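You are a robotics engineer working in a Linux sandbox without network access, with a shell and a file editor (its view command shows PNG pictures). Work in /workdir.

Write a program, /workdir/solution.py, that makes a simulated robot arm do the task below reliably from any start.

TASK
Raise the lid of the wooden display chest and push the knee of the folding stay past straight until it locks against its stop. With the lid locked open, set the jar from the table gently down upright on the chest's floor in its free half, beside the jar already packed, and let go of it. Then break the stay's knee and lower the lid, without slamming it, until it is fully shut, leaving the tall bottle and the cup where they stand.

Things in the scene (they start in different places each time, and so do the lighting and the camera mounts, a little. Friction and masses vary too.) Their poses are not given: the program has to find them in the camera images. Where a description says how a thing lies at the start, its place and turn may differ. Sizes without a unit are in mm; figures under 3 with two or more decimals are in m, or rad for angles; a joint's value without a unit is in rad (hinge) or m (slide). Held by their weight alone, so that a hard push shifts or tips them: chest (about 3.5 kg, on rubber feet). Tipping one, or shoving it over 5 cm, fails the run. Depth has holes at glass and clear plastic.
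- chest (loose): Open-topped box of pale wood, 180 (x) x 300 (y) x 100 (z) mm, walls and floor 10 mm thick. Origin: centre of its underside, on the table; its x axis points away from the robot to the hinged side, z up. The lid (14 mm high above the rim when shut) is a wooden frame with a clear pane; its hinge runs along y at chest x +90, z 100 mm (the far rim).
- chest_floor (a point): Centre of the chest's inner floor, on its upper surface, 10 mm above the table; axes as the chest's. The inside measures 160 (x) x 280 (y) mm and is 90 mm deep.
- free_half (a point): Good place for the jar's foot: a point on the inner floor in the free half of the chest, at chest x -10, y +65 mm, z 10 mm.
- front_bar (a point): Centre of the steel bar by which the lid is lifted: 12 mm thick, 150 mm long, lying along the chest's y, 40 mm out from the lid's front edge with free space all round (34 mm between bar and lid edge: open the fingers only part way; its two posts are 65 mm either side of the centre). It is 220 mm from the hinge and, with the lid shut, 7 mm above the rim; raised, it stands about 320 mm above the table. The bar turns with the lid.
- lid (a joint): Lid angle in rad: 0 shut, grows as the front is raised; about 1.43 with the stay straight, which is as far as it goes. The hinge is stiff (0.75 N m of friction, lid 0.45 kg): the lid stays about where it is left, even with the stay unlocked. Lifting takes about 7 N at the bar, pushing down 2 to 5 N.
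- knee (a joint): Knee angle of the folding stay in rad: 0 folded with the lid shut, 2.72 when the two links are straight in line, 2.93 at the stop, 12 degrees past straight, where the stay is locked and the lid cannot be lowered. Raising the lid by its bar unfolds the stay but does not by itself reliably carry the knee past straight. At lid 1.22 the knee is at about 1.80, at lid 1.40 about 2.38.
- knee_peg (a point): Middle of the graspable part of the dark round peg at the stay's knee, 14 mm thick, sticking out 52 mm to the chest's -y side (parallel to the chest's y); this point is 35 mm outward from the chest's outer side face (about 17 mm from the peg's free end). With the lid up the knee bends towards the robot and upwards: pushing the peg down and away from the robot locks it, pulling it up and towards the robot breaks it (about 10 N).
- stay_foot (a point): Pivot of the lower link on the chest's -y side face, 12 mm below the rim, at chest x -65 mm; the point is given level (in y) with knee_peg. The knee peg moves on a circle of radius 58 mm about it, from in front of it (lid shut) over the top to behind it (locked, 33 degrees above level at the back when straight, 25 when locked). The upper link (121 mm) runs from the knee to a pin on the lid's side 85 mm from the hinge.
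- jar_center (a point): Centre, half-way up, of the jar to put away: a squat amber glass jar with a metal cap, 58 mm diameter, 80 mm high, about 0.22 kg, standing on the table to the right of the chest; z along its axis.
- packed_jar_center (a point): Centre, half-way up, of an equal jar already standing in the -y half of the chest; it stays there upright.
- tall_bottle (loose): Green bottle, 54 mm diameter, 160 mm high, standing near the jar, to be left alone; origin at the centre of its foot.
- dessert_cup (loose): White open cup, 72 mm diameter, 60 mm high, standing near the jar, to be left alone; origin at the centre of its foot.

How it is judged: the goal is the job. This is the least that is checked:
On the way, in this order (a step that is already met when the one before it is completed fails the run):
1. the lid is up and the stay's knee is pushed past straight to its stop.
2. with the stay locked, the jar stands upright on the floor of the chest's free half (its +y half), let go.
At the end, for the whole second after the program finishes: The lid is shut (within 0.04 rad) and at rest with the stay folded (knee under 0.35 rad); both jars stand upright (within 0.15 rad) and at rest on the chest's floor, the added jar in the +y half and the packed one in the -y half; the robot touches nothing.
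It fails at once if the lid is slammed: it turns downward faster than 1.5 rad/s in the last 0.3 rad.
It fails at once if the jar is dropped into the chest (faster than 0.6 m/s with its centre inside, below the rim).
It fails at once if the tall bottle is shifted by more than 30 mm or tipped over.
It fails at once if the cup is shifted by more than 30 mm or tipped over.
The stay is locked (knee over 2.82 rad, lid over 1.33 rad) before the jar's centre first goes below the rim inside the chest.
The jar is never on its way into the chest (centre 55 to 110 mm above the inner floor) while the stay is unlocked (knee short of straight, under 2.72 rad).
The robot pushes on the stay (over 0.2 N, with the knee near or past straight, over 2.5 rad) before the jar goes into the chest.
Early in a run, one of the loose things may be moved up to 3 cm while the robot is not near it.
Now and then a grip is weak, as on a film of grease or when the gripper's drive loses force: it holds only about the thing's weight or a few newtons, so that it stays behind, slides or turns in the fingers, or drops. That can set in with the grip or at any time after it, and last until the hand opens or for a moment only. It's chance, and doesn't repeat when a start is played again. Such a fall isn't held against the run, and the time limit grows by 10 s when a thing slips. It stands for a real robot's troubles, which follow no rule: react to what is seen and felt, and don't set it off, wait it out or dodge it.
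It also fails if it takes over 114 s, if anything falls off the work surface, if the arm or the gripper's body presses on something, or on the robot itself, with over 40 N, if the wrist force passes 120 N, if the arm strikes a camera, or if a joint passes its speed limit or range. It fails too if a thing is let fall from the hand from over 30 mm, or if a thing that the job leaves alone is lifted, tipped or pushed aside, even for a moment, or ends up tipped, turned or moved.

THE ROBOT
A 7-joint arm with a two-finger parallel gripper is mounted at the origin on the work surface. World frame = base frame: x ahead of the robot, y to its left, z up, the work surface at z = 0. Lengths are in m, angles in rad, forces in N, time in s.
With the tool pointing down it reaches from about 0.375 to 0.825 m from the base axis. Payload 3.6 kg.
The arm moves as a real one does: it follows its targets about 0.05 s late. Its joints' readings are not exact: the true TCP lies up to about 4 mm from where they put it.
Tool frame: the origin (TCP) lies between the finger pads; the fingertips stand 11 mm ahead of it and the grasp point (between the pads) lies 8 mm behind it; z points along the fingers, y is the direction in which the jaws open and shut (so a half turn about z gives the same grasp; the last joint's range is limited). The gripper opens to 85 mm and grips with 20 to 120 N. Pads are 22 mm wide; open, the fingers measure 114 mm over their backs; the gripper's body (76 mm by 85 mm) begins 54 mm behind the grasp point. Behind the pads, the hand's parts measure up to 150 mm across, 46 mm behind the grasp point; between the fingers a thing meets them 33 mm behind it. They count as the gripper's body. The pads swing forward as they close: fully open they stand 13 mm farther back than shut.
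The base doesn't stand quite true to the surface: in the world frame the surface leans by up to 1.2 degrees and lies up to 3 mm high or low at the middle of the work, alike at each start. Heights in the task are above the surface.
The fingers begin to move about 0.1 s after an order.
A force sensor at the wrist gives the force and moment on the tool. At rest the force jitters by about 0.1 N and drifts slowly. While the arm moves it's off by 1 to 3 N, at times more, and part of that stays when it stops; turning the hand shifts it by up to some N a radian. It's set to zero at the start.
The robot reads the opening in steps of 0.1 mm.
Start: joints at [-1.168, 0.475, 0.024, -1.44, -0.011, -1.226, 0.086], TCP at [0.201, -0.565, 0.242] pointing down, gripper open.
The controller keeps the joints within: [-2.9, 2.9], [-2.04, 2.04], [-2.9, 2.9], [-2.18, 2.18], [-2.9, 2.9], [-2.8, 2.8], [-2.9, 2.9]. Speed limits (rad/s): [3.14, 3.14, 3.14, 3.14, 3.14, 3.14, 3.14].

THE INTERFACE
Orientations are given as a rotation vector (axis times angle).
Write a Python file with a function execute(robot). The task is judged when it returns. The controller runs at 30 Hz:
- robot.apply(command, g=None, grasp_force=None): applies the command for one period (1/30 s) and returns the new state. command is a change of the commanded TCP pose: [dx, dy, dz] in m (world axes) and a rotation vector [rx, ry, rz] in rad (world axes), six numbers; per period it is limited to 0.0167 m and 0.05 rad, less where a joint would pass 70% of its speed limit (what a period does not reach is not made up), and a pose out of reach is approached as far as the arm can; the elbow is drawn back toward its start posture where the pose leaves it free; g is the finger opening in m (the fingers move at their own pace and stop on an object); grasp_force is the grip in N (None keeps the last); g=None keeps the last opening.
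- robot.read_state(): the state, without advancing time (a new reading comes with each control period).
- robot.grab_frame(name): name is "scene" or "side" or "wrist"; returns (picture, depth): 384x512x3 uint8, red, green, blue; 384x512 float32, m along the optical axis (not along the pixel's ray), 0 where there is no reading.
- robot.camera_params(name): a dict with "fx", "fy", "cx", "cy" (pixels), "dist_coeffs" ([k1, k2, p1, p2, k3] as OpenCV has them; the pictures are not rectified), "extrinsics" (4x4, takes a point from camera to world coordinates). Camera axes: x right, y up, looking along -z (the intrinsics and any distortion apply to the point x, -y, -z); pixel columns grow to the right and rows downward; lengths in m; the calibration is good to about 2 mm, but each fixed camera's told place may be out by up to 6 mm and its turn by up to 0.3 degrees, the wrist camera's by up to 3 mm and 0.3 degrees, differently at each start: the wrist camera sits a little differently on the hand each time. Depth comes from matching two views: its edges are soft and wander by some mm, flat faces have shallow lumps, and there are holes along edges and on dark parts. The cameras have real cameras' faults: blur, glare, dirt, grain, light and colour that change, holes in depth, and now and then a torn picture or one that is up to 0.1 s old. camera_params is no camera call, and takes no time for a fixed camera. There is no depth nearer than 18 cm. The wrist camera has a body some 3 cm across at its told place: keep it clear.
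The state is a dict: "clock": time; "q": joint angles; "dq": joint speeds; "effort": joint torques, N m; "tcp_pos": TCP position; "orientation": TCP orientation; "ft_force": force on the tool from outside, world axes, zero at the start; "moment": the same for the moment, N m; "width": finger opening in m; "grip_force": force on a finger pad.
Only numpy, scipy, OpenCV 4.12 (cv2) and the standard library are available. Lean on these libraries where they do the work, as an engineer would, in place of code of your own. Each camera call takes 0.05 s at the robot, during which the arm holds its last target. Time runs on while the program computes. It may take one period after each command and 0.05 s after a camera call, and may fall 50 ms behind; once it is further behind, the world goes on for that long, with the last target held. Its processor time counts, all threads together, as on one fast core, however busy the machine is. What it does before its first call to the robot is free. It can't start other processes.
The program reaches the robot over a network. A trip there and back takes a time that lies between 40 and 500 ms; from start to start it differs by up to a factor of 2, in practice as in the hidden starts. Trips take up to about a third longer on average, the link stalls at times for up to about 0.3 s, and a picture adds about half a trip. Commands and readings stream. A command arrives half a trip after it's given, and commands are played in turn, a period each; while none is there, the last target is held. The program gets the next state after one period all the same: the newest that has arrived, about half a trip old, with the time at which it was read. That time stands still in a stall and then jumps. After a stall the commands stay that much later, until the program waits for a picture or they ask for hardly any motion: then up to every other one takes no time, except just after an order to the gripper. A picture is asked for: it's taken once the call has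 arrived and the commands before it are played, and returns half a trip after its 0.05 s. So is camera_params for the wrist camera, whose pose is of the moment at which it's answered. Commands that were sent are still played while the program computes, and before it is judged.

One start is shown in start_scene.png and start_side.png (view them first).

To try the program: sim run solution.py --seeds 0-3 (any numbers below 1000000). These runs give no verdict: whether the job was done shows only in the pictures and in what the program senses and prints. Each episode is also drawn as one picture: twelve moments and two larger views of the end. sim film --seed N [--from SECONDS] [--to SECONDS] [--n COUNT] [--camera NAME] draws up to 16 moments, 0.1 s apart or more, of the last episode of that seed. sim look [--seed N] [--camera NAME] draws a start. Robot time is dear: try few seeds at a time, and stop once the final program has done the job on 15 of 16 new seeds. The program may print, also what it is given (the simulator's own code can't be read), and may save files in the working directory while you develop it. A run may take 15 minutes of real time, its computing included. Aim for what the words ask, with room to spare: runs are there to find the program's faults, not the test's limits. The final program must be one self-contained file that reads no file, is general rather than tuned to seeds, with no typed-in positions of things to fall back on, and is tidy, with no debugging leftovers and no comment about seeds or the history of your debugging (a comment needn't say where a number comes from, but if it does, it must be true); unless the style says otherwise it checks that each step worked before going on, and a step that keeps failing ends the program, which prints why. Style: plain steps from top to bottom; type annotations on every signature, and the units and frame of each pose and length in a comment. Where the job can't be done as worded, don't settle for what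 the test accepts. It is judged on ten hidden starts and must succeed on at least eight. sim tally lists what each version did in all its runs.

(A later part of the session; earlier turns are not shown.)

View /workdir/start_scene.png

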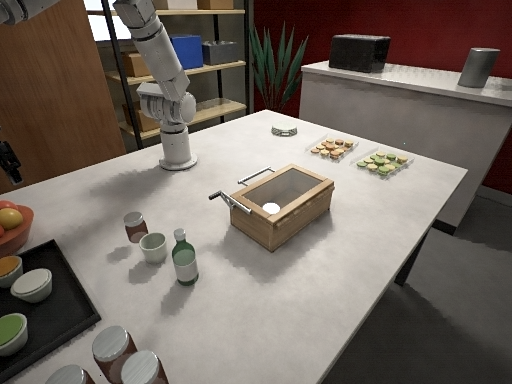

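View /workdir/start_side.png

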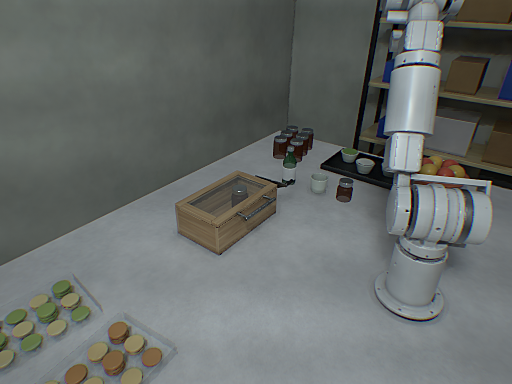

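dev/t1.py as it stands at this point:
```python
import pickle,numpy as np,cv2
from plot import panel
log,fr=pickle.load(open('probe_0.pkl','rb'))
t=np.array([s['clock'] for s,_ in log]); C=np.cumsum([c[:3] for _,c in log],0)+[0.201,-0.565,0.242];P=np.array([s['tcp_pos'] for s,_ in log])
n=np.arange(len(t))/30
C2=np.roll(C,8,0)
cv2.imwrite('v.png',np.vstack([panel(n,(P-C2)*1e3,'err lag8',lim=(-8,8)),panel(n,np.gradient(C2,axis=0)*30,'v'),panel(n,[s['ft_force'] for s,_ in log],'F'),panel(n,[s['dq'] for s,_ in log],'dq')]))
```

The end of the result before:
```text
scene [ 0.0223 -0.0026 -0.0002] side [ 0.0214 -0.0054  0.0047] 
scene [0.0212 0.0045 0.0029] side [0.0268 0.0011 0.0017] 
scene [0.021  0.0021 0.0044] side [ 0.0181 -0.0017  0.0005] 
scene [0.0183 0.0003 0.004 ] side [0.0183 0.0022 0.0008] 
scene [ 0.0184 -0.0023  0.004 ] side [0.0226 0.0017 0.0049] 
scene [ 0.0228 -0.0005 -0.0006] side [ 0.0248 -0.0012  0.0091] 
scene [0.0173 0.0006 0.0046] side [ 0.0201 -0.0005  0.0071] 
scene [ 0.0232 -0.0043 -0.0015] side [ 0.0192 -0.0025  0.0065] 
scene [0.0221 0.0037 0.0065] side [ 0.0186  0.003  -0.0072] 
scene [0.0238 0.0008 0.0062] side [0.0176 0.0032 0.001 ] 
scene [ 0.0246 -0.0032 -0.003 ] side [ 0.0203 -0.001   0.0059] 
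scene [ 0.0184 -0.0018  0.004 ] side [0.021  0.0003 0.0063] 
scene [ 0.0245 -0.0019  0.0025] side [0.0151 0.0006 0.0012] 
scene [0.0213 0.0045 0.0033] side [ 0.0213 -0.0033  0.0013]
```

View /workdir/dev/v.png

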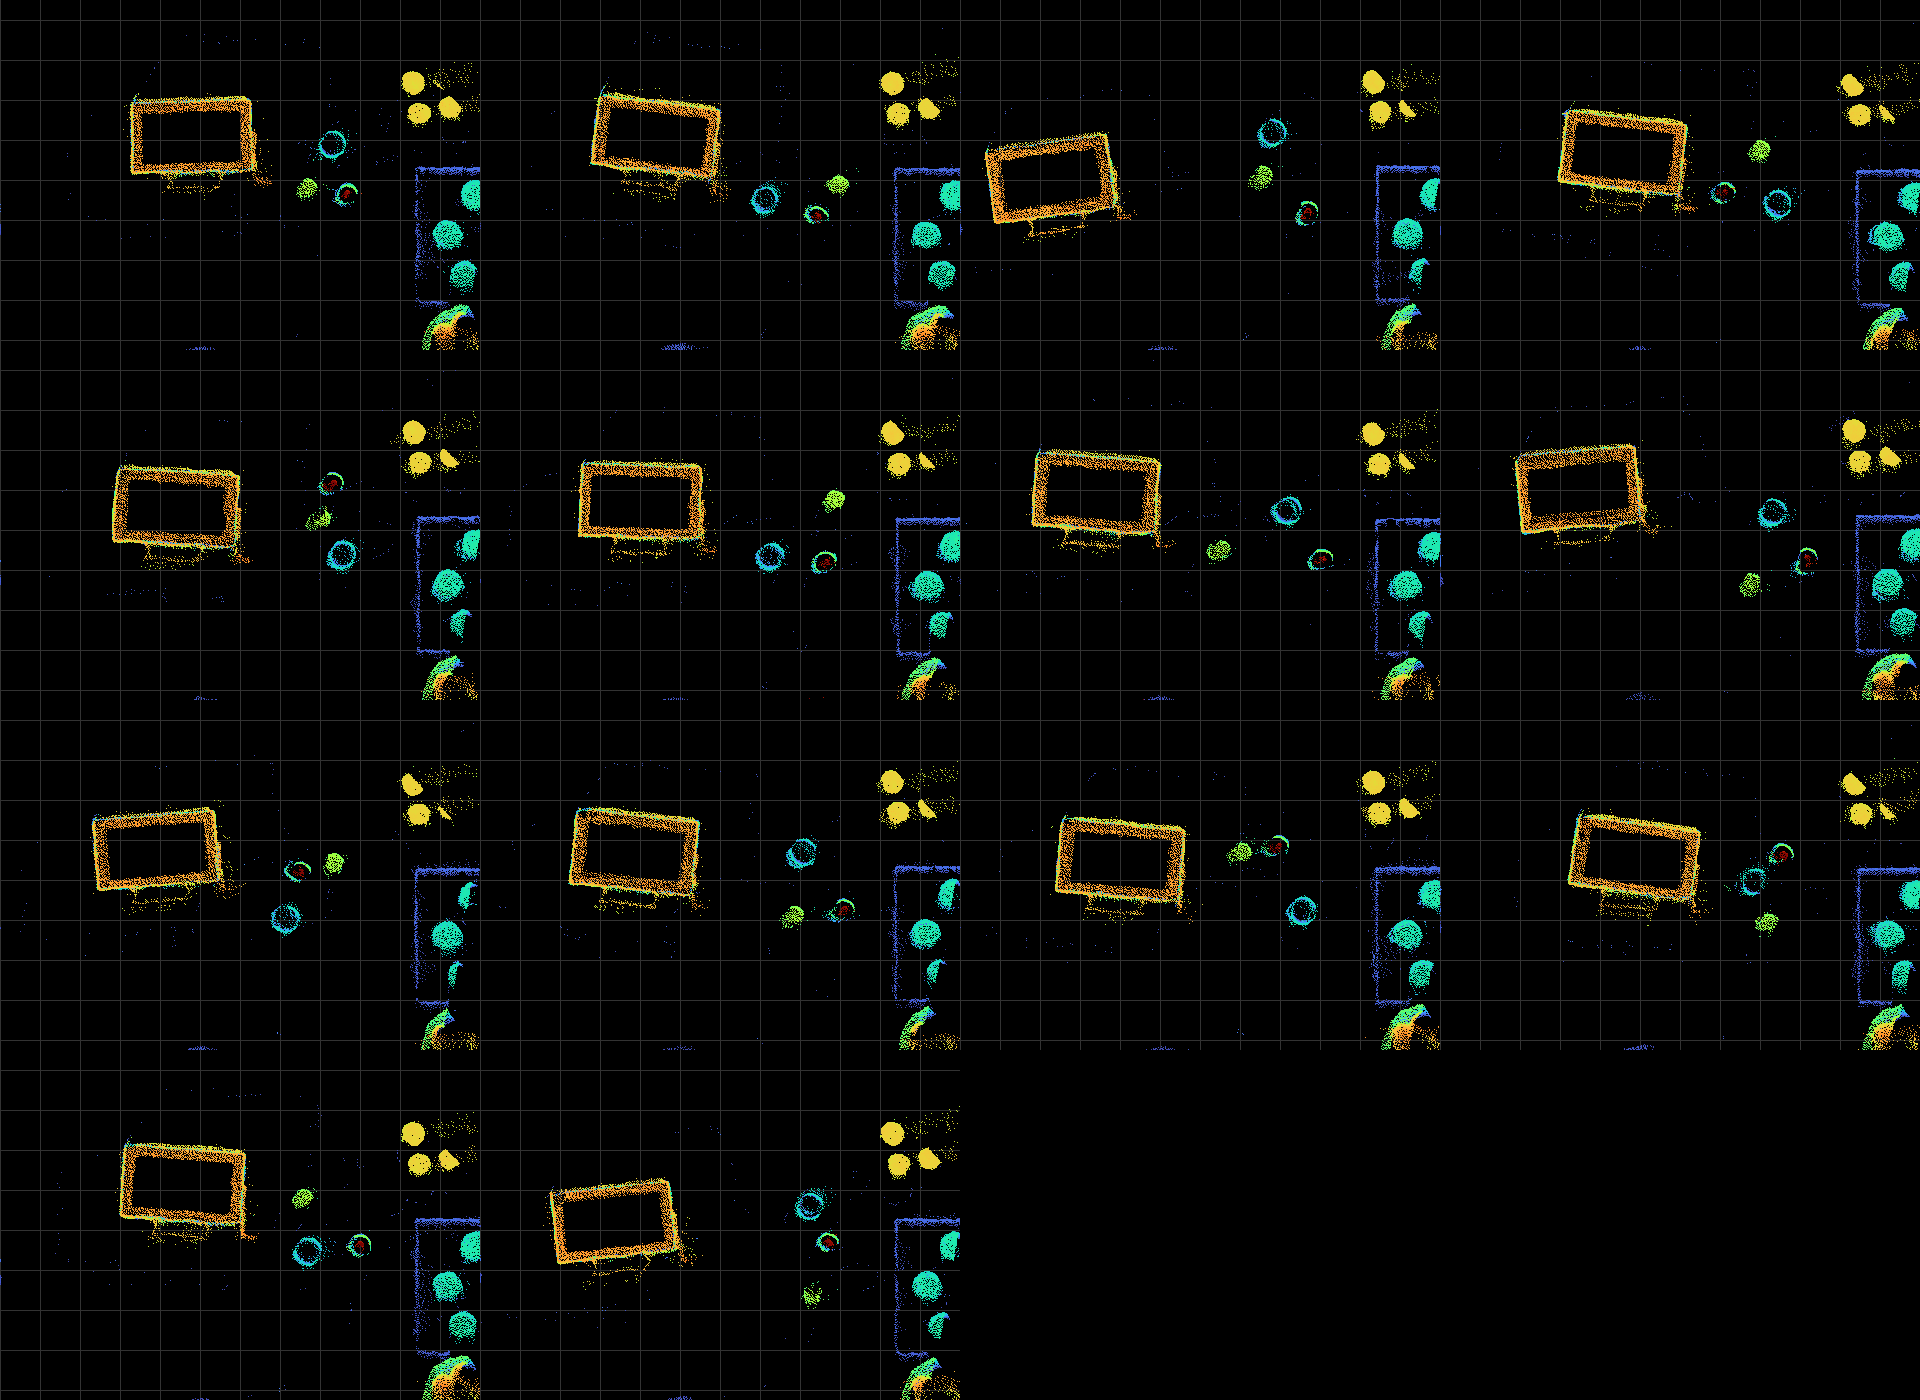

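```bash
cd /workdir && cat > solution.py <<'E'
"""Open the display chest, lock its stay, pack the jar, break the stay and shut the lid.

Lengths are in m, angles in rad, forces in N and times in s.

Frames:
  world  the robot's base frame, in which the robot reports and is commanded.
  table  the world frame levelled to the measured work surface (z = 0 on it).
  chest  origin at the centre of the chest's underside, x to the hinge, z up.
A hand pose is [x, y, z, yaw] of the TCP in the table frame, with the fingers pointing
down; yaw is the heading of the tool's x axis, on which side the wrist camera sits.
"""
from collections import deque
from typing import Any, NamedTuple

import cv2
import numpy as np
from scipy.optimize import least_squares
from scipy.spatial.transform import Rotation

Array = np.ndarray

RATE = 30  # control periods per s
TRIES = 4  # attempts at a step before giving up
WORK_RADIUS = 0.9  # m from the base axis, within which things are looked for
UP = np.array([0.0, 0.0, 1.0, 0.0])  # unit step upward of a hand pose

# Chest, in the chest frame (m); pairs are (x, z).
HINGE = np.array([0.090, 0.100])
STAY_FOOT = np.array([-0.065, 0.088])
LOWER_LINK, UPPER_LINK = 0.058, 0.121
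PEG_Y = -0.188  # where the fingers take the peg
FREE_HALF = np.array([-0.010, 0.065, 0.010])  # x, y, z of the jar's foot
# Points on the lid, (x, z) from the hinge with the lid shut (m).
BAR = np.array([-0.220, 0.007])
STAY_PIN = np.array([-0.085, 0.007])
# Joint angles (rad).
KNEE_STRAIGHT, KNEE_STOP = 2.712, 2.93
KNEE_LOCKED = 2.86  # a knee seen beyond this is on its stop
KNEE_BROKEN = 1.9  # the stay is folded back to here before the lid is lowered
LID_RAISED = 1.35  # short of the lid's limit, where pushing the bar would tip the chest
LID_SHUT = 0.02  # a lid seen below this is shut

JAR_RADIUS, JAR_HEIGHT = 0.029, 0.080  # m
JAR_GRIP_Z = 0.052  # m, TCP above the jar's foot
GRASP_POINT = 0.008  # m, middle of the pads above the TCP
OPEN, PART_OPEN = 0.085, 0.034  # m, finger openings
# Boxes around the open hand, tool frame (m): x from, x to, y half-width, underside above the TCP.
HAND_PARTS = (
    (-0.014, 0.014, 0.060, -0.018),  # fingers
    (-0.020, 0.020, 0.076, 0.020),  # finger linkage
    (-0.040, 0.040, 0.045, 0.050),  # body
    (0.040, 0.098, 0.045, 0.095),  # camera
)
WRIST_RANGE = 2.55  # rad, greatest yaw from the heading of the arm that the last joint allows


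class StepFailed(Exception):
    """A step did not work and cannot be repeated; the message says why."""


# ---------------------------------------------------------------- geometry

def unit(angle: float) -> Array:
    """Unit vector in a plane, `angle` rad from its first axis."""
    return np.array([np.cos(angle), np.sin(angle)])


def heading(vector: Array) -> float:
    """Angle (rad) of a vector's first two components."""
    return float(np.arctan2(vector[1], vector[0]))


def turn_xy(points: Array, angle: float) -> Array:
    """Points (..., 3) turned by `angle` rad about z."""
    return points @ Rotation.from_euler("z", angle).as_matrix().T


def corner_angle(a: float, b: float, opposite: float) -> float:
    """Angle (rad) between the sides a and b of a triangle."""
    return float(np.arccos(np.clip((a * a + b * b - opposite**2) / (2 * a * b), -1, 1)))


def on_lid(point: Array, lid: float) -> Array:
    """Chest (x, z) in m of a point on the lid, at lid angle `lid`."""
    return HINGE + np.linalg.norm(point) * unit(heading(point) - lid)


def stay_angles(knee: float) -> tuple[float, float]:
    """Lid angle, and the lower link's angle from chest +x towards +z, at a knee angle (rad)."""
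    span = np.array([LOWER_LINK, 0.0]) + UPPER_LINK * unit(knee - KNEE_STRAIGHT)  # foot to pin
    to_foot = STAY_FOOT - HINGE
    spread = corner_angle(np.linalg.norm(to_foot), np.linalg.norm(STAY_PIN), np.linalg.norm(span))
    lid = spread - (heading(to_foot) - heading(STAY_PIN)) % (2 * np.pi)
    return lid, heading(on_lid(STAY_PIN, lid) - STAY_FOOT) - heading(span)


class Chest(NamedTuple):
    """The chest's origin (m) and yaw (rad) in the table frame, and its knee angle (rad)."""

    x: float
    y: float
    z: float
    yaw: float
    knee: float

    @property
    def lid(self) -> float:
        """Lid angle (rad)."""
        return stay_angles(self.knee)[0]

    def to_table(self, points: Array) -> Array:
        """Chest frame to table frame (m)."""
        return turn_xy(np.asarray(points), self.yaw) + self[:3]

    def to_chest(self, points: Array) -> Array:
        """Table frame to chest frame (m)."""
        return turn_xy(points - self[:3], -self.yaw)

    def hand_pose(self, x: float, y: float, z: float) -> Array:
        """Hand pose at a chest-frame point (m), with the jaws across the bar and the peg."""
        return np.r_[self.to_table([x, y, z]), self.yaw - np.pi / 2]


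class Handle(NamedTuple):
    """A rod along the chest's y that swings about a pivot, in the chest frame."""

    pivot: Array  # m, (x, z)
    radius: float  # m
    angle: float  # rad, from +x towards +z
    y: float  # m, where it is taken

    @property
    def point(self) -> Array:
        """Where it is taken, chest frame (m)."""
        x, z = self.pivot + self.radius * unit(self.angle)
        return np.array([x, self.y, z])


def bar_at(lid: float) -> Handle:
    """The lid's bar at a lid angle (rad)."""
    return Handle(HINGE, float(np.linalg.norm(BAR)), heading(BAR) - lid, 0.0)


def peg_at(knee: float) -> Handle:
    """The stay's peg at a knee angle (rad)."""
    return Handle(STAY_FOOT, LOWER_LINK, stay_angles(knee)[1], PEG_Y)


def box_distance(points: Array, centre: tuple, half_size: tuple) -> Array:
    """Signed distance (m) from points to an axis-aligned box in their frame."""
    beyond = np.abs(points - centre) - half_size
    return np.linalg.norm(np.maximum(beyond, 0), axis=-1) + np.minimum(beyond.max(axis=-1), 0)


def line_distance(points: Array, start: Array, end: Array) -> Array:
    """Distance (m) from points to a line segment in their frame."""
    offset, line = points - start, np.subtract(end, start)
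    share = np.clip(offset @ line / (line @ line), 0, 1)
    return np.linalg.norm(offset - share[..., None] * line, axis=-1)


def chest_distance(points: Array, knee: float) -> Array:
    """Signed distance (m) from chest-frame points to the opaque parts of the chest."""
    lid = stay_angles(knee)[0]
    (foot_x, foot_z), (pin_x, pin_z) = STAY_FOOT, on_lid(STAY_PIN, lid)
    peg_x, _, peg_z = peg_at(knee).point
    # The lid's parts are placed from the hinge, as if shut, and mirrored about y = 0.
    shut = (points - (HINGE[0], 0, HINGE[1])) @ Rotation.from_euler("y", lid).as_matrix()
    shut[..., 1] = np.abs(shut[..., 1])
    return np.minimum.reduce([
        np.maximum(box_distance(points, (0, 0, 0.05), (0.09, 0.15, 0.05)),  # walls and floor
                   -box_distance(points, (0, 0, 0.11), (0.08, 0.14, 0.10))),
        np.maximum(box_distance(shut, (-0.09, 0, 0.007), (0.09, 0.15, 0.007)),  # lid frame
                   -box_distance(shut, (-0.09, 0, 0), (0.064, 0.124, 0.1))),
        line_distance(shut, (BAR[0], 0, BAR[1]), (BAR[0], 0.071, BAR[1])) - 0.006,  # bar
        line_distance(shut, (BAR[0], 0.065, BAR[1]), (-0.18, 0.065, BAR[1])) - 0.004,  # posts
        line_distance(points, (peg_x, -0.158, peg_z), (pin_x, -0.158, pin_z)) - 0.0035,  # links
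        line_distance(points, (peg_x, -0.165, peg_z), (foot_x, -0.165, foot_z)) - 0.0035,
        line_distance(points, (peg_x, -0.165, peg_z), (peg_x, -0.197, peg_z)) - 0.007,  # peg
    ])


# -------------------------------------------------------------- perception

def depth_points(depth: Array, camera: dict) -> Array:
    """Camera-frame points (m) of a depth picture, without the smeared pixels at edges."""
    window = np.ones((3, 3), np.uint8)
    nearest = cv2.erode(np.where(depth > 0, depth, np.float32(99)), window)
    rows, cols = np.nonzero((depth > 0) & (cv2.dilate(depth, window) - nearest < 0.035 * depth))
    if len(rows) == 0:
        return np.empty((0, 3))
    matrix = np.array([[camera["fx"], 0, camera["cx"]], [0, camera["fy"], camera["cy"]], [0, 0, 1]])
    pixels = np.c_[cols, rows].astype(np.float32)[:, None]
    rays = cv2.undistortPoints(pixels, matrix, np.asarray(camera["dist_coeffs"]))[:, 0]
    return np.c_[rays[:, 0], -rays[:, 1], -np.ones(len(rays))] * depth[rows, cols, None]


def transform(matrix: Array, points: Array) -> Array:
    """Points (m) taken to another frame by a 4x4 matrix."""
    return points @ matrix[:3, :3].T + matrix[:3, 3]


def thin(points: Array, count: int) -> Array:
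    """A random choice of at most `count` of the points."""
    return points[np.random.default_rng(0).permutation(len(points))[:count]]


def fixed_view(robot: Any, name: str) -> Array:
    """World-frame points (m) that a fixed camera sees in the work area ahead of the robot."""
    camera = robot.camera_params(name)
    points = transform(camera["extrinsics"], depth_points(robot.grab_frame(name)[1], camera))
    return points[(points[:, 0] > 0.15) & (np.hypot(*points[:, :2].T) < WORK_RADIUS)]


def fit_surface(points: Array) -> Array:
    """Plane z = a x + b y + c of the work surface, as [a, b, c], in the points' frame (m)."""
    points = thin(points, 4000)
    terms, plane = np.c_[points[:, :2], np.ones(len(points))], np.zeros(3)
    for tolerance in (0.03, 0.012, 0.006, 0.004):
        near = np.abs(terms @ plane - points[:, 2]) < tolerance
        plane = np.linalg.lstsq(terms[near], points[near, 2], rcond=None)[0]
    return plane


def survey(robot: Any) -> tuple[Array, Array]:
    """The table frame (4x4, table to world), and what the fixed cameras see in it (m)."""
    views = [fixed_view(robot, name) for name in ("scene", "side")]
    planes = [fit_surface(view) for view in views]
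    a, b, c = plane = np.mean(planes, axis=0)
    for view, own in zip(views, planes):  # bring both cameras to the same surface
        view[:, 2] += np.c_[view[:, :2], np.ones(len(view))] @ (plane - own)
    table = np.eye(4)
    table[:3, :3], table[2, 3] = Rotation.from_rotvec([b, -a, 0]).as_matrix(), c
    return table, transform(np.linalg.inv(table), np.vstack(views))


def top_view(points: Array, low: float, high: float, cell: float) -> Array:
    """Grid over table x (rows) and y, from -WORK_RADIUS on: 1 where a point lies between two heights (m)."""
    band = points[(points[:, 2] > low) & (points[:, 2] < high)]
    size = round(2 * WORK_RADIUS / cell)
    counts = np.histogram2d(band[:, 0], band[:, 1], size, [(-WORK_RADIUS, WORK_RADIUS)] * 2)[0]
    return (counts > 0).astype(np.float32)


def best_match(grid: Array, pattern: Array, cell: float) -> tuple[float, Array]:
    """Best score of a pattern on a top view, and the table (x, y) in m of its centre there."""
    _, score, _, (col, row) = cv2.minMaxLoc(cv2.filter2D(grid, -1, pattern.astype(np.float32)))
    return score, (np.array([row, col]) + 0.5) * cell - WORK_RADIUS


def find_chest(points: Array) -> Chest | None:
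    """Rough pose of the shut chest among table-frame points, from its lid's frame."""
    cell = 0.008  # m
    grid = top_view(points, 0.105, 0.123, cell)
    cells = np.moveaxis(np.mgrid[-25:26, -25:26, 0:1], 0, -1)[:, :, 0] * cell
    matches = []
    for yaw in np.arange(-0.8, 0.8, 0.05):
        edge = box_distance(turn_xy(cells, -yaw), (0, 0, 0), (0.09, 0.15, 1))
        frame = (edge < 0) & (edge > -0.026)
        matches.append((*best_match(grid, frame / frame.sum(), cell), yaw))
    score, (x, y), yaw = max(matches, key=lambda match: match[0])
    return Chest(x, y, 0.0, yaw, 0.0) if score > 0.5 else None


def fit_chest(points: Array, guess: Chest) -> Chest | None:
    """The chest fitted to table-frame points: near the guess, but with its lid at any angle."""
    near = box_distance(guess.to_chest(points), (-0.02, -0.02, 0.18), (0.15, 0.21, 0.16)) < 0
    points = points[near & (points[:, 2] > 0.07)]
    if len(points) < 500:
        return None

    def distances(chest: Chest, sample: Array) -> Array:
        return chest_distance(chest.to_chest(sample), chest.knee)

    def closeness(distance: Array) -> Array:
        return np.exp(-((distance / 0.006) ** 2)).mean(axis=-1)

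    # Search the knee angle, then the place, and leave the rest to least squares.
    sample = thin(points, 1200)
    chest = max((guess._replace(knee=knee) for knee in np.r_[0:0.5:0.04, 0.5:3:0.1]),
                key=lambda option: closeness(distances(option, sample)))
    shifts = np.mgrid[-5:6, -5:6, 0:1].reshape(3, -1).T * 0.007
    x, y, _ = chest[:3] + shifts[closeness(distances(chest, sample[:200] - shifts[:, None])).argmax()]
    chest = chest._replace(x=x, y=y)
    for gate, scale in ((0.020, 0.004), (0.008, 0.0015)):
        sample = thin(points, 3000)
        sample = sample[np.abs(distances(chest, sample)) < gate][:1500]
        if len(sample) < 200:
            return None
        chest = Chest(*least_squares(lambda values: distances(Chest(*values), sample), chest, loss="cauchy",
                                     f_scale=scale, x_scale=[1, 1, 1, 6, 20], xtol=1e-4, max_nfev=12).x)
    return chest if np.mean(np.abs(distances(chest, sample)) < 0.003) > 0.7 else None


def find_jar(points: Array, floor: float) -> Array | None:
    """Foot (table frame, m) of a jar that stands at height `floor`, from its cap among table-frame points."""
    cell, top = 0.005, floor + JAR_HEIGHT  # m
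    radius = np.hypot(*np.mgrid[-9:10, -9:10]) * cell
    disc, surround = radius < JAR_RADIUS - 0.003, (radius > JAR_RADIUS + 0.006) & (radius < 0.045)
    pattern = disc / disc.sum() - surround / surround.sum()
    score, centre = best_match(top_view(points, top - 0.007, top + 0.007, cell), pattern, cell)
    if score < 0.35:
        return None
    cap = points[np.linalg.norm(points[:, :2] - centre, axis=1) < JAR_RADIUS + 0.008]
    top = np.median(cap[np.abs(cap[:, 2] - top) < 0.01, 2])
    outline = cv2.convexHull(1000 * cap[np.abs(cap[:, 2] - top) < 0.003, :2].astype(np.float32))
    return np.r_[np.array(cv2.minEnclosingCircle(outline)[0]) / 1000, top - JAR_HEIGHT]


def outside_chest(points: Array, chest: Chest) -> Array:
    """The table-frame points that are not over the chest's footprint."""
    return points[box_distance(chest.to_chest(points), (0, 0, 0), (0.1, 0.16, 1)) > 0]


def nearest_yaw(position: Array, wanted: float) -> float:
    """The yaw (rad) nearest to `wanted` that the last joint allows at a table-frame position."""
    return float(np.clip(wanted, heading(position) - WRIST_RANGE, heading(position) + WRIST_RANGE))


def clearest_yaw(points: Array, jar: Array, wanted: float) -> tuple[float, float]:
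    """Yaw (rad) near `wanted` for taking the jar with room to spare, and that room (m)."""
    around = points - jar - (0, 0, JAR_GRIP_Z)
    apart = np.hypot(*around[:, :2].T)
    around = thin(around[(apart > JAR_RADIUS + 0.012) & (apart < 0.16) & (points[:, 2] > 0.03)], 2500)
    # Glass gives no depth, so allow for a bottle being wider than its cap.
    unseen = np.where(around[:, 2] + JAR_GRIP_Z > 0.13, 0.014, 0.0)
    options = []
    for yaw in heading(jar) + np.arange(-WRIST_RANGE, WRIST_RANGE, 0.1):
        local = turn_xy(around, -yaw)
        gaps = np.minimum.reduce([box_distance(local, ((x0 + x1) / 2, 0, z + 1), ((x1 - x0) / 2, y, 1))
                                  for x0, x1, y, z in HAND_PARTS]) - unseen
        options.append((yaw, np.sort(np.r_[gaps, np.ones(4)])[3]))  # the nearest three may be specks
    return max(options, key=lambda option: min(option[1], 0.025) - 0.003 * abs(option[0] - wanted))


# ------------------------------------------------------------------ motion

def ease(share: Array) -> Array:
    """Smooth step from 0 to 1, at rest at both ends; its peak slope is 1.5."""
    share = np.clip(share, 0, 1)
    return share * share * (3 - 2 * share)


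def pointing_down(yaw: float) -> Rotation:
    """Tool orientation in the table frame for a yaw (rad)."""
    return Rotation.from_euler("xz", [np.pi, yaw])


class Arm:
    """The robot, commanded by hand poses in the table frame."""

    def __init__(self, robot: Any, table: Array) -> None:
        self.robot = robot
        self.table = table  # 4x4, table to world
        self.lean = Rotation.from_matrix(table[:3, :3])
        self.camera = robot.camera_params("wrist")
        self.state = robot.read_state()
        self.hand_eye = np.linalg.inv(self.tool_frame()) @ np.linalg.inv(table) @ self.camera["extrinsics"]
        self.forces = deque([self.state["ft_force"]], maxlen=8)  # N, world axes
        self.zero_force()
        tool = self.tool_frame()
        self.pose = np.r_[tool[:3, 3], heading(tool[:, 0])]  # the hand pose last commanded
        self.level()

    def tool_frame(self) -> Array:
        """The reported tool frame (4x4, tool to table)."""
        frame = np.eye(4)
        frame[:3, :3] = Rotation.from_rotvec(self.state["orientation"]).as_matrix()
        frame[:3, 3] = self.state["tcp_pos"]
        return np.linalg.inv(self.table) @ frame

    def zero_force(self) -> None:
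        """Take the present wrist force as no contact."""
        self.no_load = np.mean(self.forces, axis=0)

    def force(self) -> Array:
        """Contact force on the hand (N, table axes), with single spikes removed."""
        return self.lean.inv().apply(np.median(list(self.forces)[-3:], axis=0) - self.no_load)

    def send(self, shift: Array, turn: Array, **fingers: float) -> None:
        """Command one period's shift (m) and turn (rotation vector, rad), table axes."""
        self.state = self.robot.apply(self.lean.apply([shift, turn]).ravel(), **fingers)
        self.forces.append(self.state["ft_force"])

    def step(self, pose: Array, **fingers: float) -> None:
        """Command a nearby hand pose for one period."""
        change, self.pose = pose - self.pose, pose
        self.send(change[:3], np.array([0, 0, change[3]]), **fingers)

    def hold(self, seconds: float) -> None:
        """Keep the hand where it is."""
        for _ in range(round(seconds * RATE)):
            self.step(self.pose)

    def level(self) -> None:
        """Turn the tool the last bit to its commanded orientation; the arm must be at rest."""
        error = pointing_down(self.pose[3]) * Rotation.from_matrix(self.tool_frame()[:3, :3]).inv()
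        for _ in range(3):
            self.send(np.zeros(3), error.as_rotvec() / 3)

    def move(self, *poses: Array, speed: float = 0.35, limit: float = 15.0) -> bool:
        """Move through hand poses, rounding the corners, at up to `speed` m/s.

        If the contact force passes `limit` N, go back to where that was felt and return False.
        """
        start, legs = self.pose, np.diff([self.pose, *poses], axis=0)
        lengths, turns = np.linalg.norm(legs[:, :3], axis=1), np.abs(legs[:, 3])
        durations = np.maximum.reduce([1.5 * lengths / speed, 1.1 * turns, 2.2 * np.sqrt(lengths) + 0.1])
        overlaps = 0.35 * np.minimum(durations[:-1], durations[1:])
        begins = np.r_[0, np.cumsum(durations[:-1] - overlaps)]
        for period in range(int((begins[-1] + durations[-1]) * RATE) + 1):
            self.step(start + ease(((period + 1) / RATE - begins) / durations) @ legs)
            if np.linalg.norm(self.force()) > limit:
                self.back_off()
                return False
        return True

    def travel(self, *poses: Array, speed: float = 0.35) -> None:
        """Move through hand poses on a way that should be free."""
        if not self.move(*poses, speed=speed):
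            raise StepFailed("the hand met something on its way")

    def back_off(self) -> None:
        """Take back the commands that the hand had not yet followed at the last reading."""
        for pose in np.linspace(self.pose, np.r_[self.tool_frame()[:3, 3], self.pose[3]], 9)[1:]:
            self.step(pose)
        self.hold(0.4)

    def fingers(self, opening: float, grip: float = 20.0) -> float:
        """Move the fingers to `opening` m with up to `grip` N; return where they stop (m)."""
        self.step(self.pose, g=opening, grasp_force=grip)
        ordered, widths = self.state["clock"], deque(maxlen=5)
        while self.state["clock"] < ordered + 2.5:
            self.step(self.pose)
            if self.state["clock"] > ordered + 0.5 and self.state["clock"] not in dict(widths):
                widths.append((self.state["clock"], self.state["width"]))
                if len(widths) == 5 and abs(widths[-1][1] - widths[0][1]) < 0.0005:
                    break
        return self.state["width"]

    def look(self) -> Array:
        """Come to rest and return the table-frame points (m) that the wrist camera sees."""
        self.hold(0.35)
        depth = self.robot.grab_frame("wrist")[1]
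        self.state = self.robot.read_state()
        tool = self.tool_frame()
        # Commands are relative, so keep the commanded position tied to the reported one.
        self.pose = self.pose + np.r_[0.7 * (tool[:3, 3] - self.pose[:3]), 0]
        self.hold(0.1)
        self.zero_force()
        return transform(tool @ self.hand_eye, depth_points(depth, self.camera))


# ------------------------------------------------------- the lid and the stay

def above(chest: Chest, handle: Handle) -> Array:
    """Hand pose over a handle, high enough for the wrist camera to measure it."""
    return chest.hand_pose(*handle.point) + 0.085 * UP


def look_at_chest(arm: Arm, chest: Chest) -> Chest:
    """Measure the chest from where the hand is."""
    for _ in range(TRIES):
        seen = fit_chest(arm.look(), chest)
        if seen is not None:
            print(f"  [{arm.state['clock']:.1f}] chest", np.round(seen, 4), round(seen.lid, 3))
            return seen
    raise StepFailed("the wrist camera cannot make out the chest")


def swing(arm: Arm, chest: Chest, handle: Handle, end: float, speed: float, limit: float) -> None:
    """Carry the held handle round its pivot to angle `end` (rad) at up to `speed` m/s.

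    The hand gives way along the radius. It stops early if the handle leaves the fingers
    or resists with over `limit` N.
    """
    def outward(angle: float) -> Array:  # table axes
        return turn_xy(np.array([np.cos(angle), 0, np.sin(angle)]), chest.yaw)

    pivot = arm.pose[:3] - handle.radius * outward(handle.angle)  # of the TCP, table frame
    sweep = end - handle.angle
    periods = int(RATE * max(1.5 * handle.radius * abs(sweep) / speed, 0.8))
    for share in ease(np.arange(1, periods + 10) / periods):
        arm.step(np.r_[pivot + handle.radius * outward(handle.angle + share * sweep), arm.pose[3]])
        reached = heading(turn_xy(arm.tool_frame()[:3, 3] - pivot, -chest.yaw)[::2]) % (2 * np.pi)
        radial = arm.force() @ outward(reached)
        pivot += 0.0003 / RATE * (radial - np.clip(radial, -2, 2)) * outward(reached)
        if -arm.force() @ outward(reached + np.sign(sweep) * np.pi / 2) > limit or arm.state["width"] < 0.006:
            print(f"  [{arm.state['clock']:.1f}] stop", share, arm.force(), arm.state["width"])
            arm.back_off()
            return


def work_handle(arm: Arm, chest: Chest, handle: Handle, end: float, speed: float, limit: float) -> None:
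    """From above a handle: take it, swing it to angle `end` (rad), let go and rise off it."""
    grasp = chest.hand_pose(*handle.point) - (GRASP_POINT + 0.002) * UP
    arm.step(arm.pose, g=PART_OPEN)
    if arm.move(grasp + 0.04 * UP, speed=0.15) and arm.move(grasp, speed=0.06, limit=7.0):
        arm.hold(0.2)
        if 0.008 < arm.fingers(0.0) < 0.02:
            swing(arm, chest, handle, end, speed, limit)
        arm.fingers(PART_OPEN)
    arm.zero_force()
    arm.travel(arm.pose + 0.085 * UP)


def go_above(arm: Arm, chest: Chest, handle: Handle) -> None:
    """Go over a handle, at the height of the higher end of the way."""
    goal = above(chest, handle)
    height = max(goal[2], arm.pose[2])
    arm.travel(*(np.r_[pose[:2], height, pose[3]] for pose in (arm.pose, goal)), goal)


def set_lid(arm: Arm, chest: Chest, angle: float, good: tuple[float, float]) -> Chest:
    """Move the lid by its bar towards `angle` until it is seen within `good` (rad)."""
    tries = 0
    for _ in range(3 * TRIES):
        if np.linalg.norm(above(chest, bar_at(chest.lid))[:3] - arm.pose[:3]) > 0.015:
            go_above(arm, chest, bar_at(chest.lid))
        elif tries < TRIES:
            tries += 1
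            work_handle(arm, chest, bar_at(chest.lid), bar_at(angle).angle, speed=0.12, limit=16.0)
        chest = look_at_chest(arm, chest)
        if good[0] < chest.lid < good[1]:
            return chest
    raise StepFailed(f"the lid stays at {chest.lid:.2f} rad instead of {angle:.2f}")


def set_knee(arm: Arm, chest: Chest, knee: float, good: tuple[float, float]) -> Chest:
    """Move the knee by its peg towards `knee` until it is seen within `good` (rad)."""
    go_above(arm, chest, peg_at(chest.knee))
    chest = look_at_chest(arm, chest)
    for _ in range(TRIES):
        work_handle(arm, chest, peg_at(chest.knee), peg_at(knee).angle, speed=0.035, limit=20.0)
        chest = look_at_chest(arm, chest)
        if good[0] < chest.knee < good[1]:
            return chest
    raise StepFailed(f"the stay's knee stays at {chest.knee:.2f} rad instead of {knee:.2f}")


# ----------------------------------------------------------------- the jar

def pack_jar(arm: Arm, chest: Chest, jar: Array) -> Chest:
    """Take the jar from near `jar` (table frame, m) and stand it in the chest's free half."""
    spot = chest.to_table(FREE_HALF)
    side = -1 if chest.yaw > heading(spot) else 1
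    yaw_in = nearest_yaw(spot, chest.yaw + side * np.pi)
    arm.travel(np.r_[arm.pose[:2], 0.26, arm.pose[3]], np.r_[jar[:2], 0.28, arm.pose[3]])
    points = arm.look()
    jar = find_jar(outside_chest(points, chest), 0.0)
    points = np.vstack([points, transform(np.linalg.inv(arm.table), fixed_view(arm.robot, "scene"))])
    points = points[points[:, 2] < 0.2]
    yaw, room = clearest_yaw(points, jar, yaw_in)
    print("jar", jar, yaw, room, yaw_in)
    arm.travel(np.r_[jar[:2], 0.21, yaw])
    jar = find_jar(outside_chest(arm.look(), chest), 0.0)
    print("jar", jar)
    grasp = np.r_[jar, yaw] + JAR_GRIP_Z * UP
    arm.step(arm.pose, g=OPEN)
    arm.travel(grasp + 0.07 * UP, speed=0.2)
    arm.move(grasp, speed=0.1, limit=7.0)
    print("width", arm.fingers(0.0, 50.0))
    z = 0.19 + JAR_GRIP_Z
    arm.travel(np.r_[jar[:2], z, yaw], np.r_[chest.to_table([-0.05, -0.2, z]), (yaw + yaw_in) / 2],
               np.r_[chest.to_table([-0.03, 0.065, z - 0.04]), yaw_in], np.r_[spot, yaw_in] + 0.17 * UP)
    place = np.r_[spot, yaw_in] + JAR_GRIP_Z * UP
    arm.move(place + 0.012 * UP, speed=0.1, limit=8.0)
    arm.hold(0.4)
    arm.zero_force()
    for _ in range(70):
        arm.step(arm.pose - 0.01 / RATE * UP)
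        if arm.force()[2] > 4:
            break
    print("placed", chest.to_chest(arm.tool_frame()[:3, 3]), arm.force())
    arm.back_off()
    arm.fingers(0.074)
    arm.zero_force()
    arm.travel(place + 0.07 * UP, np.r_[chest.to_table([-0.04, 0.065, 0.21]), yaw_in], speed=0.2)
    points = arm.look()
    local = chest.to_chest(points)
    print("in chest", chest.to_chest(find_jar(points[local[:, 1] > 0], spot[2])))
    arm.step(arm.pose, g=PART_OPEN)
    return chest


def execute(robot: Any) -> None:
    """Do the job, or print why it could not be done."""
    try:
        table, points = survey(robot)
        chest = find_chest(points)
        jar = find_jar(outside_chest(points, chest), 0.0)
        print(chest, jar)
        arm = Arm(robot, table)
        arm.step(arm.pose, g=PART_OPEN)
        goal = above(chest, bar_at(0.0))
        arm.travel(np.r_[goal[:2], 0.26, goal[3]], goal)
        chest = look_at_chest(arm, chest)
        chest = set_lid(arm, chest, LID_RAISED, (1.25, 1.6))
        chest = set_knee(arm, chest, KNEE_STOP + 0.1, (KNEE_LOCKED, 3.2))
        chest = pack_jar(arm, chest, jar)
        chest = set_knee(arm, chest, KNEE_BROKEN, (0.0, 2.3))
        go_above(arm, chest, bar_at(chest.lid))
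        chest = look_at_chest(arm, chest)
        chest = set_lid(arm, chest, -0.015, (-1, LID_SHUT))
        print("Done.")
    except StepFailed as reason:
        print(f"Stopped: {reason}.")
E
cat > dev/wrap.py <<'E'

# ---- development logging wrapper
import pickle as _pk, time as _tm, traceback as _tb
class _Rec:
    def __init__(s,r): s.r=r; s.log=[]; s.fr=[]; s.cp={}
    def apply(s,c,g=None,grasp_force=None):
        st=s.r.apply(c,g=g,grasp_force=grasp_force); s.log.append((st,np.array(c),g)); return st
    def read_state(s): return s.r.read_state()
    def camera_params(s,n):
        s.cp[n]=s.r.camera_params(n); s.cp[n+'_st']=s.r.read_state(); return s.cp[n]
    def grab_frame(s,n):
        p,d=s.r.grab_frame(n); s.fr.append((n,p,d,s.cp.get(n),s.r.read_state(),s.cp.get(n+'_st'))); return p,d
_exe=execute
def execute(robot):
    r=_Rec(robot)
    try: _exe(r)
    except Exception: print(_tb.format_exc())
    name=f'/workdir/dev/logs/{_tm.time_ns()%10**13//10**6}.pkl'; print('log',name, 't',r.read_state()['clock'])
    _pk.dump((r.log,r.fr),open(name,'wb'))
E
mkdir -p dev/logs; cat > dev/go.sh <<'E'
cd /workdir; cat solution.py dev/wrap.py > dev/run.py; sim run dev/run.py --seeds $1
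E
cat > dev/t4.py <<'E'
import sys,pickle,glob,time,numpy as np
sys.path.insert(0,'/workdir'); import solution as S
np.set_printoptions(precision=4,suppress=True)
for k in (0,.5,1.8,1.9,2.15,2.38,2.72,2.93,3.03): print(k,np.round(S.stay_angles(k),3),np.degrees(S.stay_angles(k)[1]))
class Fake:
    def __init__(s,fr): s.f={f[0]:f for f in fr[::-1]}
    def camera_params(s,n): return s.f[n][3]
    def grab_frame(s,n): return s.f[n][1:3]
for f in sorted(glob.glob('lay_*.pkl'))+['probe_0.pkl']:
    fr=pickle.load(open(f,'rb'))[1]; t=time.process_time()
    T,P=S.survey(Fake(fr)); t1=time.process_time(); c=S.find_chest(P); t2=time.process_time(); j=S.find_jar(S.outside_chest(P,c),0); t3=time.process_time()
    print(np.array(c),j,np.array(S.clearest_yaw(P[P[:,2]<.2],j,2.5)),np.round([t1-t,t2-t1,t3-t2,time.process_time()-t3],2))
for i in (3,4,7,8):
    n,p,d,cam,st=fr[i]; P=S.transform(np.linalg.inv(T)@cam['extrinsics'],S.depth_points(d,cam)); 
    for off in (0,0.025):
        t=time.process_time(); r=S.fit_chest(P,c._replace(x=c.x+off,y=c.y-off/2)); print(np.array(r),r and r.lid,time.process_time()-t)
    print(S.find_jar(S.outside_chest(P,c),0))
E
cd dev; python3 t4.py
```

```text
0 [-0.004  2.633] 150.8320203691637
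0.5 [0.444 2.312] 132.45052775125316
1.8 [1.228 1.244] 71.2889736374338
1.9 [1.268 1.166] 66.79370638823444
2.15 [1.352 0.974] 55.834315862704265
2.38 [1.405 0.805] 46.145938052218206
2.72 [1.434 0.568] 32.56442545184507
2.93 [1.421 0.429] 24.59178203617991
3.03 [1.407 0.365] 20.888749996111397
[0.608 0.016 0.    0.05  0.   ] [ 0.4793 -0.2691 -0.0012] [1.7384 0.0227] [0.47 0.42 0.12 0.15]
[ 0.608  0.056  0.    -0.1    0.   ] [ 0.4913 -0.3907 -0.0014] [-0.3218  0.0276] [0.37 0.46 0.12 0.12]
[0.504 0.272 0.    0.15  0.   ] [ 0.5066 -0.2511 -0.0025] [1.9899 0.0247] [0.39 0.48 0.13 0.13]
[ 0.568  0.04   0.    -0.1    0.   ] [ 0.575  -0.2964 -0.002 ] [1.674  0.0272] [0.32 0.4  0.11 0.1 ]
[ 0.56   0.064  0.    -0.05   0.   ] [ 0.5276 -0.2939 -0.0006] [1.9418 0.0046] [0.33 0.43 0.11 0.14]
[ 0.576  0.096  0.    -0.05   0.   ] [ 0.5771 -0.3833 -0.0003] [1.8637 0.0554] [0.4  0.44 0.11 0.08]
[ 0.592  0.16   0.    -0.05   0.   ] [ 0.451  -0.1471 -0.0018] [2.1348 0.0414] [0.35 0.44 0.11 0.07]
[0.6   0.152 0.    0.1   0.   ] [ 0.3625 -0.2772 -0.0026] [1.7971 0.0258] [0.4  0.4  0.1  0.08]
[0.576 0.104 0.    0.1   0.   ] [ 0.5465 -0.3367 -0.0017] [-1.1021  0.0261] [0.31 0.42 0.12 0.1 ]
[ 0.568  0.112  0.    -0.1    0.   ] [ 0.4071 -0.2812 -0.002 ] [1.8456 0.0477] [0.38 0.42 0.11 0.12]
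[ 0.552  0.096  0.    -0.1    0.   ] [ 0.5674 -0.2001 -0.0014] [2.011  0.0203] [0.31 0.42 0.11 0.12]
[ 0.56   0.016  0.    -0.15   0.   ] [ 0.3953 -0.3156 -0.0029] [1.2762 0.0262] [0.25 0.36 0.08 0.07]
[ 0.616  0.04   0.    -0.05   0.   ] [ 0.5773 -0.258  -0.0019] [2.0297 0.0263] [0.27 0.4  0.07 0.09]
[0.52  0.168 0.    0.1   0.   ] [ 0.3371 -0.328  -0.0018] [1.4783 0.0253] [0.32 0.37 0.07 0.06]
[ 0.568 -0.016  0.    -0.15   0.   ] [ 0.4313 -0.2687 -0.0019] [1.6929 0.0197] [0.35 0.39 0.1  0.12]
[ 0.5637 -0.0074  0.0005 -0.147   0.003 ] 0.0002319782446696672 0.6662138420000012
[ 0.5635 -0.0075  0.0005 -0.1458  0.0031] 0.00039504960926683985 0.636442315
[ 0.4306 -0.2671 -0.    ]
[ 0.5611 -0.006  -0.0004 -0.1303  0.003 ] 0.0002850141677818163 0.6553799200000014
[ 0.5611 -0.0062 -0.0004 -0.1313  0.003 ] 0.0002036499007474768 0.5803747990000012
[ 0.4351 -0.2803 -0.0004]
[ 0.5611 -0.0109 -0.0024 -0.1422  0.0021] -0.001096130164131015 0.5879381049999992
[ 0.561  -0.0111 -0.0024 -0.143   0.0021] -0.0010422663955704237 0.5645390399999997
[ 0.4329 -0.2859 -0.0019]
[ 0.5607 -0.0121  0.0014 -0.1534  0.0001] -0.0038351666494302605 0.5946414029999971
[ 0.5611 -0.0125  0.0014 -0.1587 -0.0002] -0.004214940091906677 0.6078783180000009
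None
```

```bash
cd /workdir && python3 - <<'E'
s=open('solution.py').read()
a=s.index('def box_distance'); b=s.index('# -------------------------------------------------------------- perception')
s=s[:a]+'''def box_distance(x: Array, y: Array, z: Array | float, half_size: tuple) -> Array:
    """Signed distance (m) from points to a box about their origin, along the axis where it is greatest."""
    return np.maximum(np.maximum(np.abs(x) - half_size[0], np.abs(y) - half_size[1]), np.abs(z) - half_size[2])


def line_distance(x: Array, y: Array, start: Array, end: Array) -> Array:
    """Distance (m) from points in a plane to a line segment in it."""
    x, y, (dx, dy) = x - start[0], y - start[1], np.subtract(end, start)
    share = np.clip((x * dx + y * dy) / (dx * dx + dy * dy), 0, 1)
    return length(x - share * dx, y - share * dy)


def chest_distance(points: Array, knee: float) -> Array:
    """Signed distance (m) from chest-frame points to the opaque parts of the chest."""
    lid, link = stay_angles(knee)
    peg = STAY_FOOT + LOWER_LINK * unit(link)
    x, y, z = np.ascontiguousarray(points.T)
    # The lid's parts are placed in (u, w): the (x, z) from the hinge that they have when it is shut.
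    u = (x - HINGE[0]) * np.cos(lid) - (z - HINGE[1]) * np.sin(lid)
    w = (x - HINGE[0]) * np.sin(lid) + (z - HINGE[1]) * np.cos(lid)
    walls = np.maximum(box_distance(x, y, z - 0.05, (0.09, 0.15, 0.05)),
                       -box_distance(x, y, z - 0.11, (0.08, 0.14, 0.10)))
    frame = np.maximum(box_distance(u + 0.09, y, w - 0.007, (0.09, 0.15, 0.007)),
                       -box_distance(u + 0.09, y, w, (0.064, 0.124, 1)))
    bar = np.maximum(length(u - BAR[0], w - BAR[1]) - 0.006, np.abs(y) - 0.075)
    posts = np.maximum(length(np.abs(y) - 0.065, w - BAR[1]) - 0.004, np.abs(u + 0.2) - 0.02)
    upper_link = length(line_distance(x, z, peg, on_lid(STAY_PIN, lid)), y + 0.158) - 0.0035
    lower_link = length(line_distance(x, z, peg, STAY_FOOT), y + 0.165) - 0.0035
    knee_peg = np.maximum(length(x - peg[0], z - peg[1]) - 0.007, np.abs(y + 0.182) - 0.02)
    return np.minimum.reduce([walls, frame, bar, posts, upper_link, lower_link, knee_peg])


'''+s[b:]
s=s.replace('''def turn_xy(points: Array, angle: float) -> Array:
    """Points (..., 3) turned by `angle` rad about z."""
    return points @ Rotation.from_euler("z", angle).as_matrix().T
''','''def length(x: Array, y: Array) -> Array:
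    """Lengths of plane vectors."""
    return np.sqrt(x * x + y * y)


def turn_xy(points: Array, angle: float) -> Array:
    """Points (..., 3) turned by `angle` rad about z."""
    cos, sin = unit(angle)
    return points @ np.array([[cos, sin, 0], [-sin, cos, 0], [0, 0, 1]])
''')
s=s.replace("box_distance(turn_xy(cells, -yaw), (0, 0, 0), (0.09, 0.15, 1))","box_distance(*turn_xy(cells, -yaw).T, (0.09, 0.15, 1)).T")
s=s.replace("box_distance(guess.to_chest(points), (-0.02, -0.02, 0.18), (0.15, 0.21, 0.16)) < 0\n    points = points[near & (points[:, 2] > 0.07)]",
"box_distance(*(guess.to_chest(points) + (0.02, 0.02, -0.18)).T, (0.15, 0.21, 0.16)) < 0\n    points = thin(points[near], 3000)")
s=s.replace('''but with its lid at any angle."""
''','''but with its lid at any angle."""
    points = points[points[:, 2] > 0.07]
''')
s=s.replace("np.exp(-((distance / 0.006) ** 2)).mean(axis=-1)","np.maximum(1 - np.abs(distance) / 0.01, 0).mean(axis=0)")
s=s.replace('''    sample = thin(points, 1200)
''','')
s=s.replace("closeness(distances(option, sample)))","closeness(distances(option, points[:1200])))")
s=s.replace("sample[:200] - shifts[:, None]","points[:200] - shifts[:, None]")
s=s.replace('''        sample = thin(points, 3000)
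        sample = sample[np.abs(distances(chest, sample)) < gate][:1500]''','''        sample = points[np.abs(distances(chest, points)) < gate][:count]''')
s=s.replace("for gate, scale in ((0.020, 0.004), (0.008, 0.0015)):","for gate, scale, count in ((0.020, 0.004, 800), (0.008, 0.0015, 2000)):")
s=s.replace("box_distance(chest.to_chest(points), (0, 0, 0), (0.1, 0.16, 1))","box_distance(*chest.to_chest(points).T, (0.1, 0.16, 1))")
s=s.replace('''        local = turn_xy(around, -yaw)
        gaps = np.minimum.reduce([box_distance(local, ((x0 + x1) / 2, 0, z + 1), ((x1 - x0) / 2, y, 1))
                                  for x0, x1, y, z in HAND_PARTS]) - unseen''','''        x, y, z = np.ascontiguousarray(turn_xy(around, -yaw).T)
        gaps = np.minimum.reduce([box_distance(x - (x0 + x1) / 2, y, z - under - 1, ((x1 - x0) / 2, half, 1))
                                  for x0, x1, half, under in HAND_PARTS]) - unseen''')
s=s.replace("return points[np.random.default_rng(0).permutation(len(points))[:count]]","return points[np.random.default_rng(0).choice(len(points), min(count, len(points)), replace=False)]")
open('solution.py','w').write(s)
E
cd dev; python3 t4.py | tail -15; OPENBLAS_NUM_THREADS=1 python3 t4.py | tail -15; OPENBLAS_NUM_THREADS=1 python3 -m cProfile -s tottime t4.py | grep -A22 tottime
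```

```text
[ 0.616  0.04   0.    -0.05   0.   ] [ 0.5773 -0.258  -0.0019] [1.0297 0.0278] [0.39 0.38 0.06 0.06]
[0.52  0.168 0.    0.1   0.   ] [ 0.3371 -0.328  -0.0019] [1.4783 0.0243] [0.32 0.4  0.08 0.06]
[ 0.568 -0.016  0.    -0.15   0.   ] [ 0.4313 -0.2687 -0.002 ] [1.6929 0.0197] [0.44 0.37 0.07 0.06]
[ 0.5632 -0.0077  0.0003 -0.1426  0.0029] 0.00012390516787744166 0.36706582699999935
[ 0.5631 -0.0077  0.0004 -0.1417  0.0028] -0.00010541057102270157 0.13309472000000078
[ 0.4306 -0.2671 -0.0002]
[ 0.561  -0.0067 -0.0006 -0.1321  0.0032] 0.0005618978604808034 0.25651663500000055
[ 0.5613 -0.0064 -0.0006 -0.1308  0.0031] 0.0003831146114932349 0.17376550300000027
[ 0.4351 -0.2803 -0.0006]
[ 0.5612 -0.0112 -0.0026 -0.1447  0.002 ] -0.0011047685754819458 0.3044162489999991
[ 0.5612 -0.0111 -0.0025 -0.1447  0.0017] -0.0016060768159026073 0.1930366130000003
[ 0.4329 -0.2859 -0.0021]
[ 0.5612 -0.0122  0.0013 -0.1584 -0.0004] -0.00458872161970636 0.3666795359999995
[ 0.561  -0.0123  0.0013 -0.158  -0.0002] -0.0043024941926256 0.11718181799999883
None
[ 0.616  0.04   0.    -0.05   0.   ] [ 0.5773 -0.258  -0.0019] [1.0297 0.0278] [0.17 0.12 0.02 0.02]
[0.52  0.168 0.    0.1   0.   ] [ 0.3371 -0.328  -0.0019] [1.4783 0.0243] [0.1  0.11 0.02 0.02]
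[ 0.568 -0.016  0.    -0.15   0.   ] [ 0.4313 -0.2687 -0.002 ] [1.6929 0.0197] [0.13 0.1  0.03 0.02]
[ 0.5632 -0.0077  0.0003 -0.1426  0.0029] 0.00012390516787744166 0.09385997000000046
[ 0.5631 -0.0077  0.0004 -0.1417  0.0028] -0.00010541057102270157 0.09344417100000069
[ 0.4306 -0.2671 -0.0002]
[ 0.561  -0.0067 -0.0006 -0.1321  0.0032] 0.0005618978604808034 0.08073133099999996
[ 0.5613 -0.0064 -0.0006 -0.1308  0.0031] 0.0003831146114932349 0.06933958199999957
[ 0.4351 -0.2803 -0.0006]
[ 0.5612 -0.0112 -0.0026 -0.1447  0.002 ] -0.0011047685754819458 0.08463903400000028
[ 0.5612 -0.0111 -0.0025 -0.1447  0.0017] -0.0016060768159026073 0.12278295200000056
[ 0.4329 -0.2859 -0.0021]
[ 0.5612 -0.0122  0.0013 -0.1584 -0.0004] -0.00458872161970636 0.08440144400000005
[ 0.561  -0.0123  0.0013 -0.158  -0.0002] -0.0043024941926256 0.09043391799999956
None
   ncalls  tottime  percall  cumtime  percall filename:lineno(function)
      499    1.881    0.004    1.881    0.004 {filter2D}
       34    0.597    0.018    0.597    0.018 {undistortPoints}
       34    0.341    0.010    1.415    0.042 solution.py:189(depth_points)
      919    0.319    0.000    0.394    0.000 _index_tricks_impl.py:344(__getitem__)
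       49    0.283    0.006    0.283    0.006 solution.py:202(transform)
       30    0.214    0.007    1.691    0.056 solution.py:212(fixed_view)
     7887    0.203    0.000    0.203    0.000 solution.py:155(box_distance)
    88/85    0.167    0.002    0.177    0.002 {built-in method _imp.create_dynamic}
     2352    0.158    0.000    0.195    0.000 solution.py:78(turn_xy)
     1080    0.151    0.000    0.605    0.001 solution.py:167(chest_distance)
       15    0.146    0.010    0.262    0.017 solution.py:323(clearest_yaw)
      488    0.145    0.000    0.145    0.000 {built-in method marshal.loads}
     4124    0.110    0.000    0.110    0.000 {method 'reduce' of 'numpy.ufunc' objects}
    15874    0.104    0.000    0.105    0.000 {built-in method numpy.array}
        1    0.100    0.100    7.435    7.435 t4.py:1(<module>)
     7560    0.078    0.000    0.078    0.000 solution.py:73(length)
     2160    0.074    0.000    0.127    0.000 solution.py:160(line_distance)
     1107    0.074    0.000    0.175    0.000 solution.py:121(to_chest)
       19    0.068    0.004    0.211    0.011 solution.py:313(outside_chest)
       53    0.064    0.001    0.078    0.001 solution.py:207(thin)
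       34    0.064    0.002    0.064    0.002 {method 'nonzero' of 'numpy.ndarray' objects}
       19    0.061    0.003    0.379    0.020 solution.py:298(find_jar)
```

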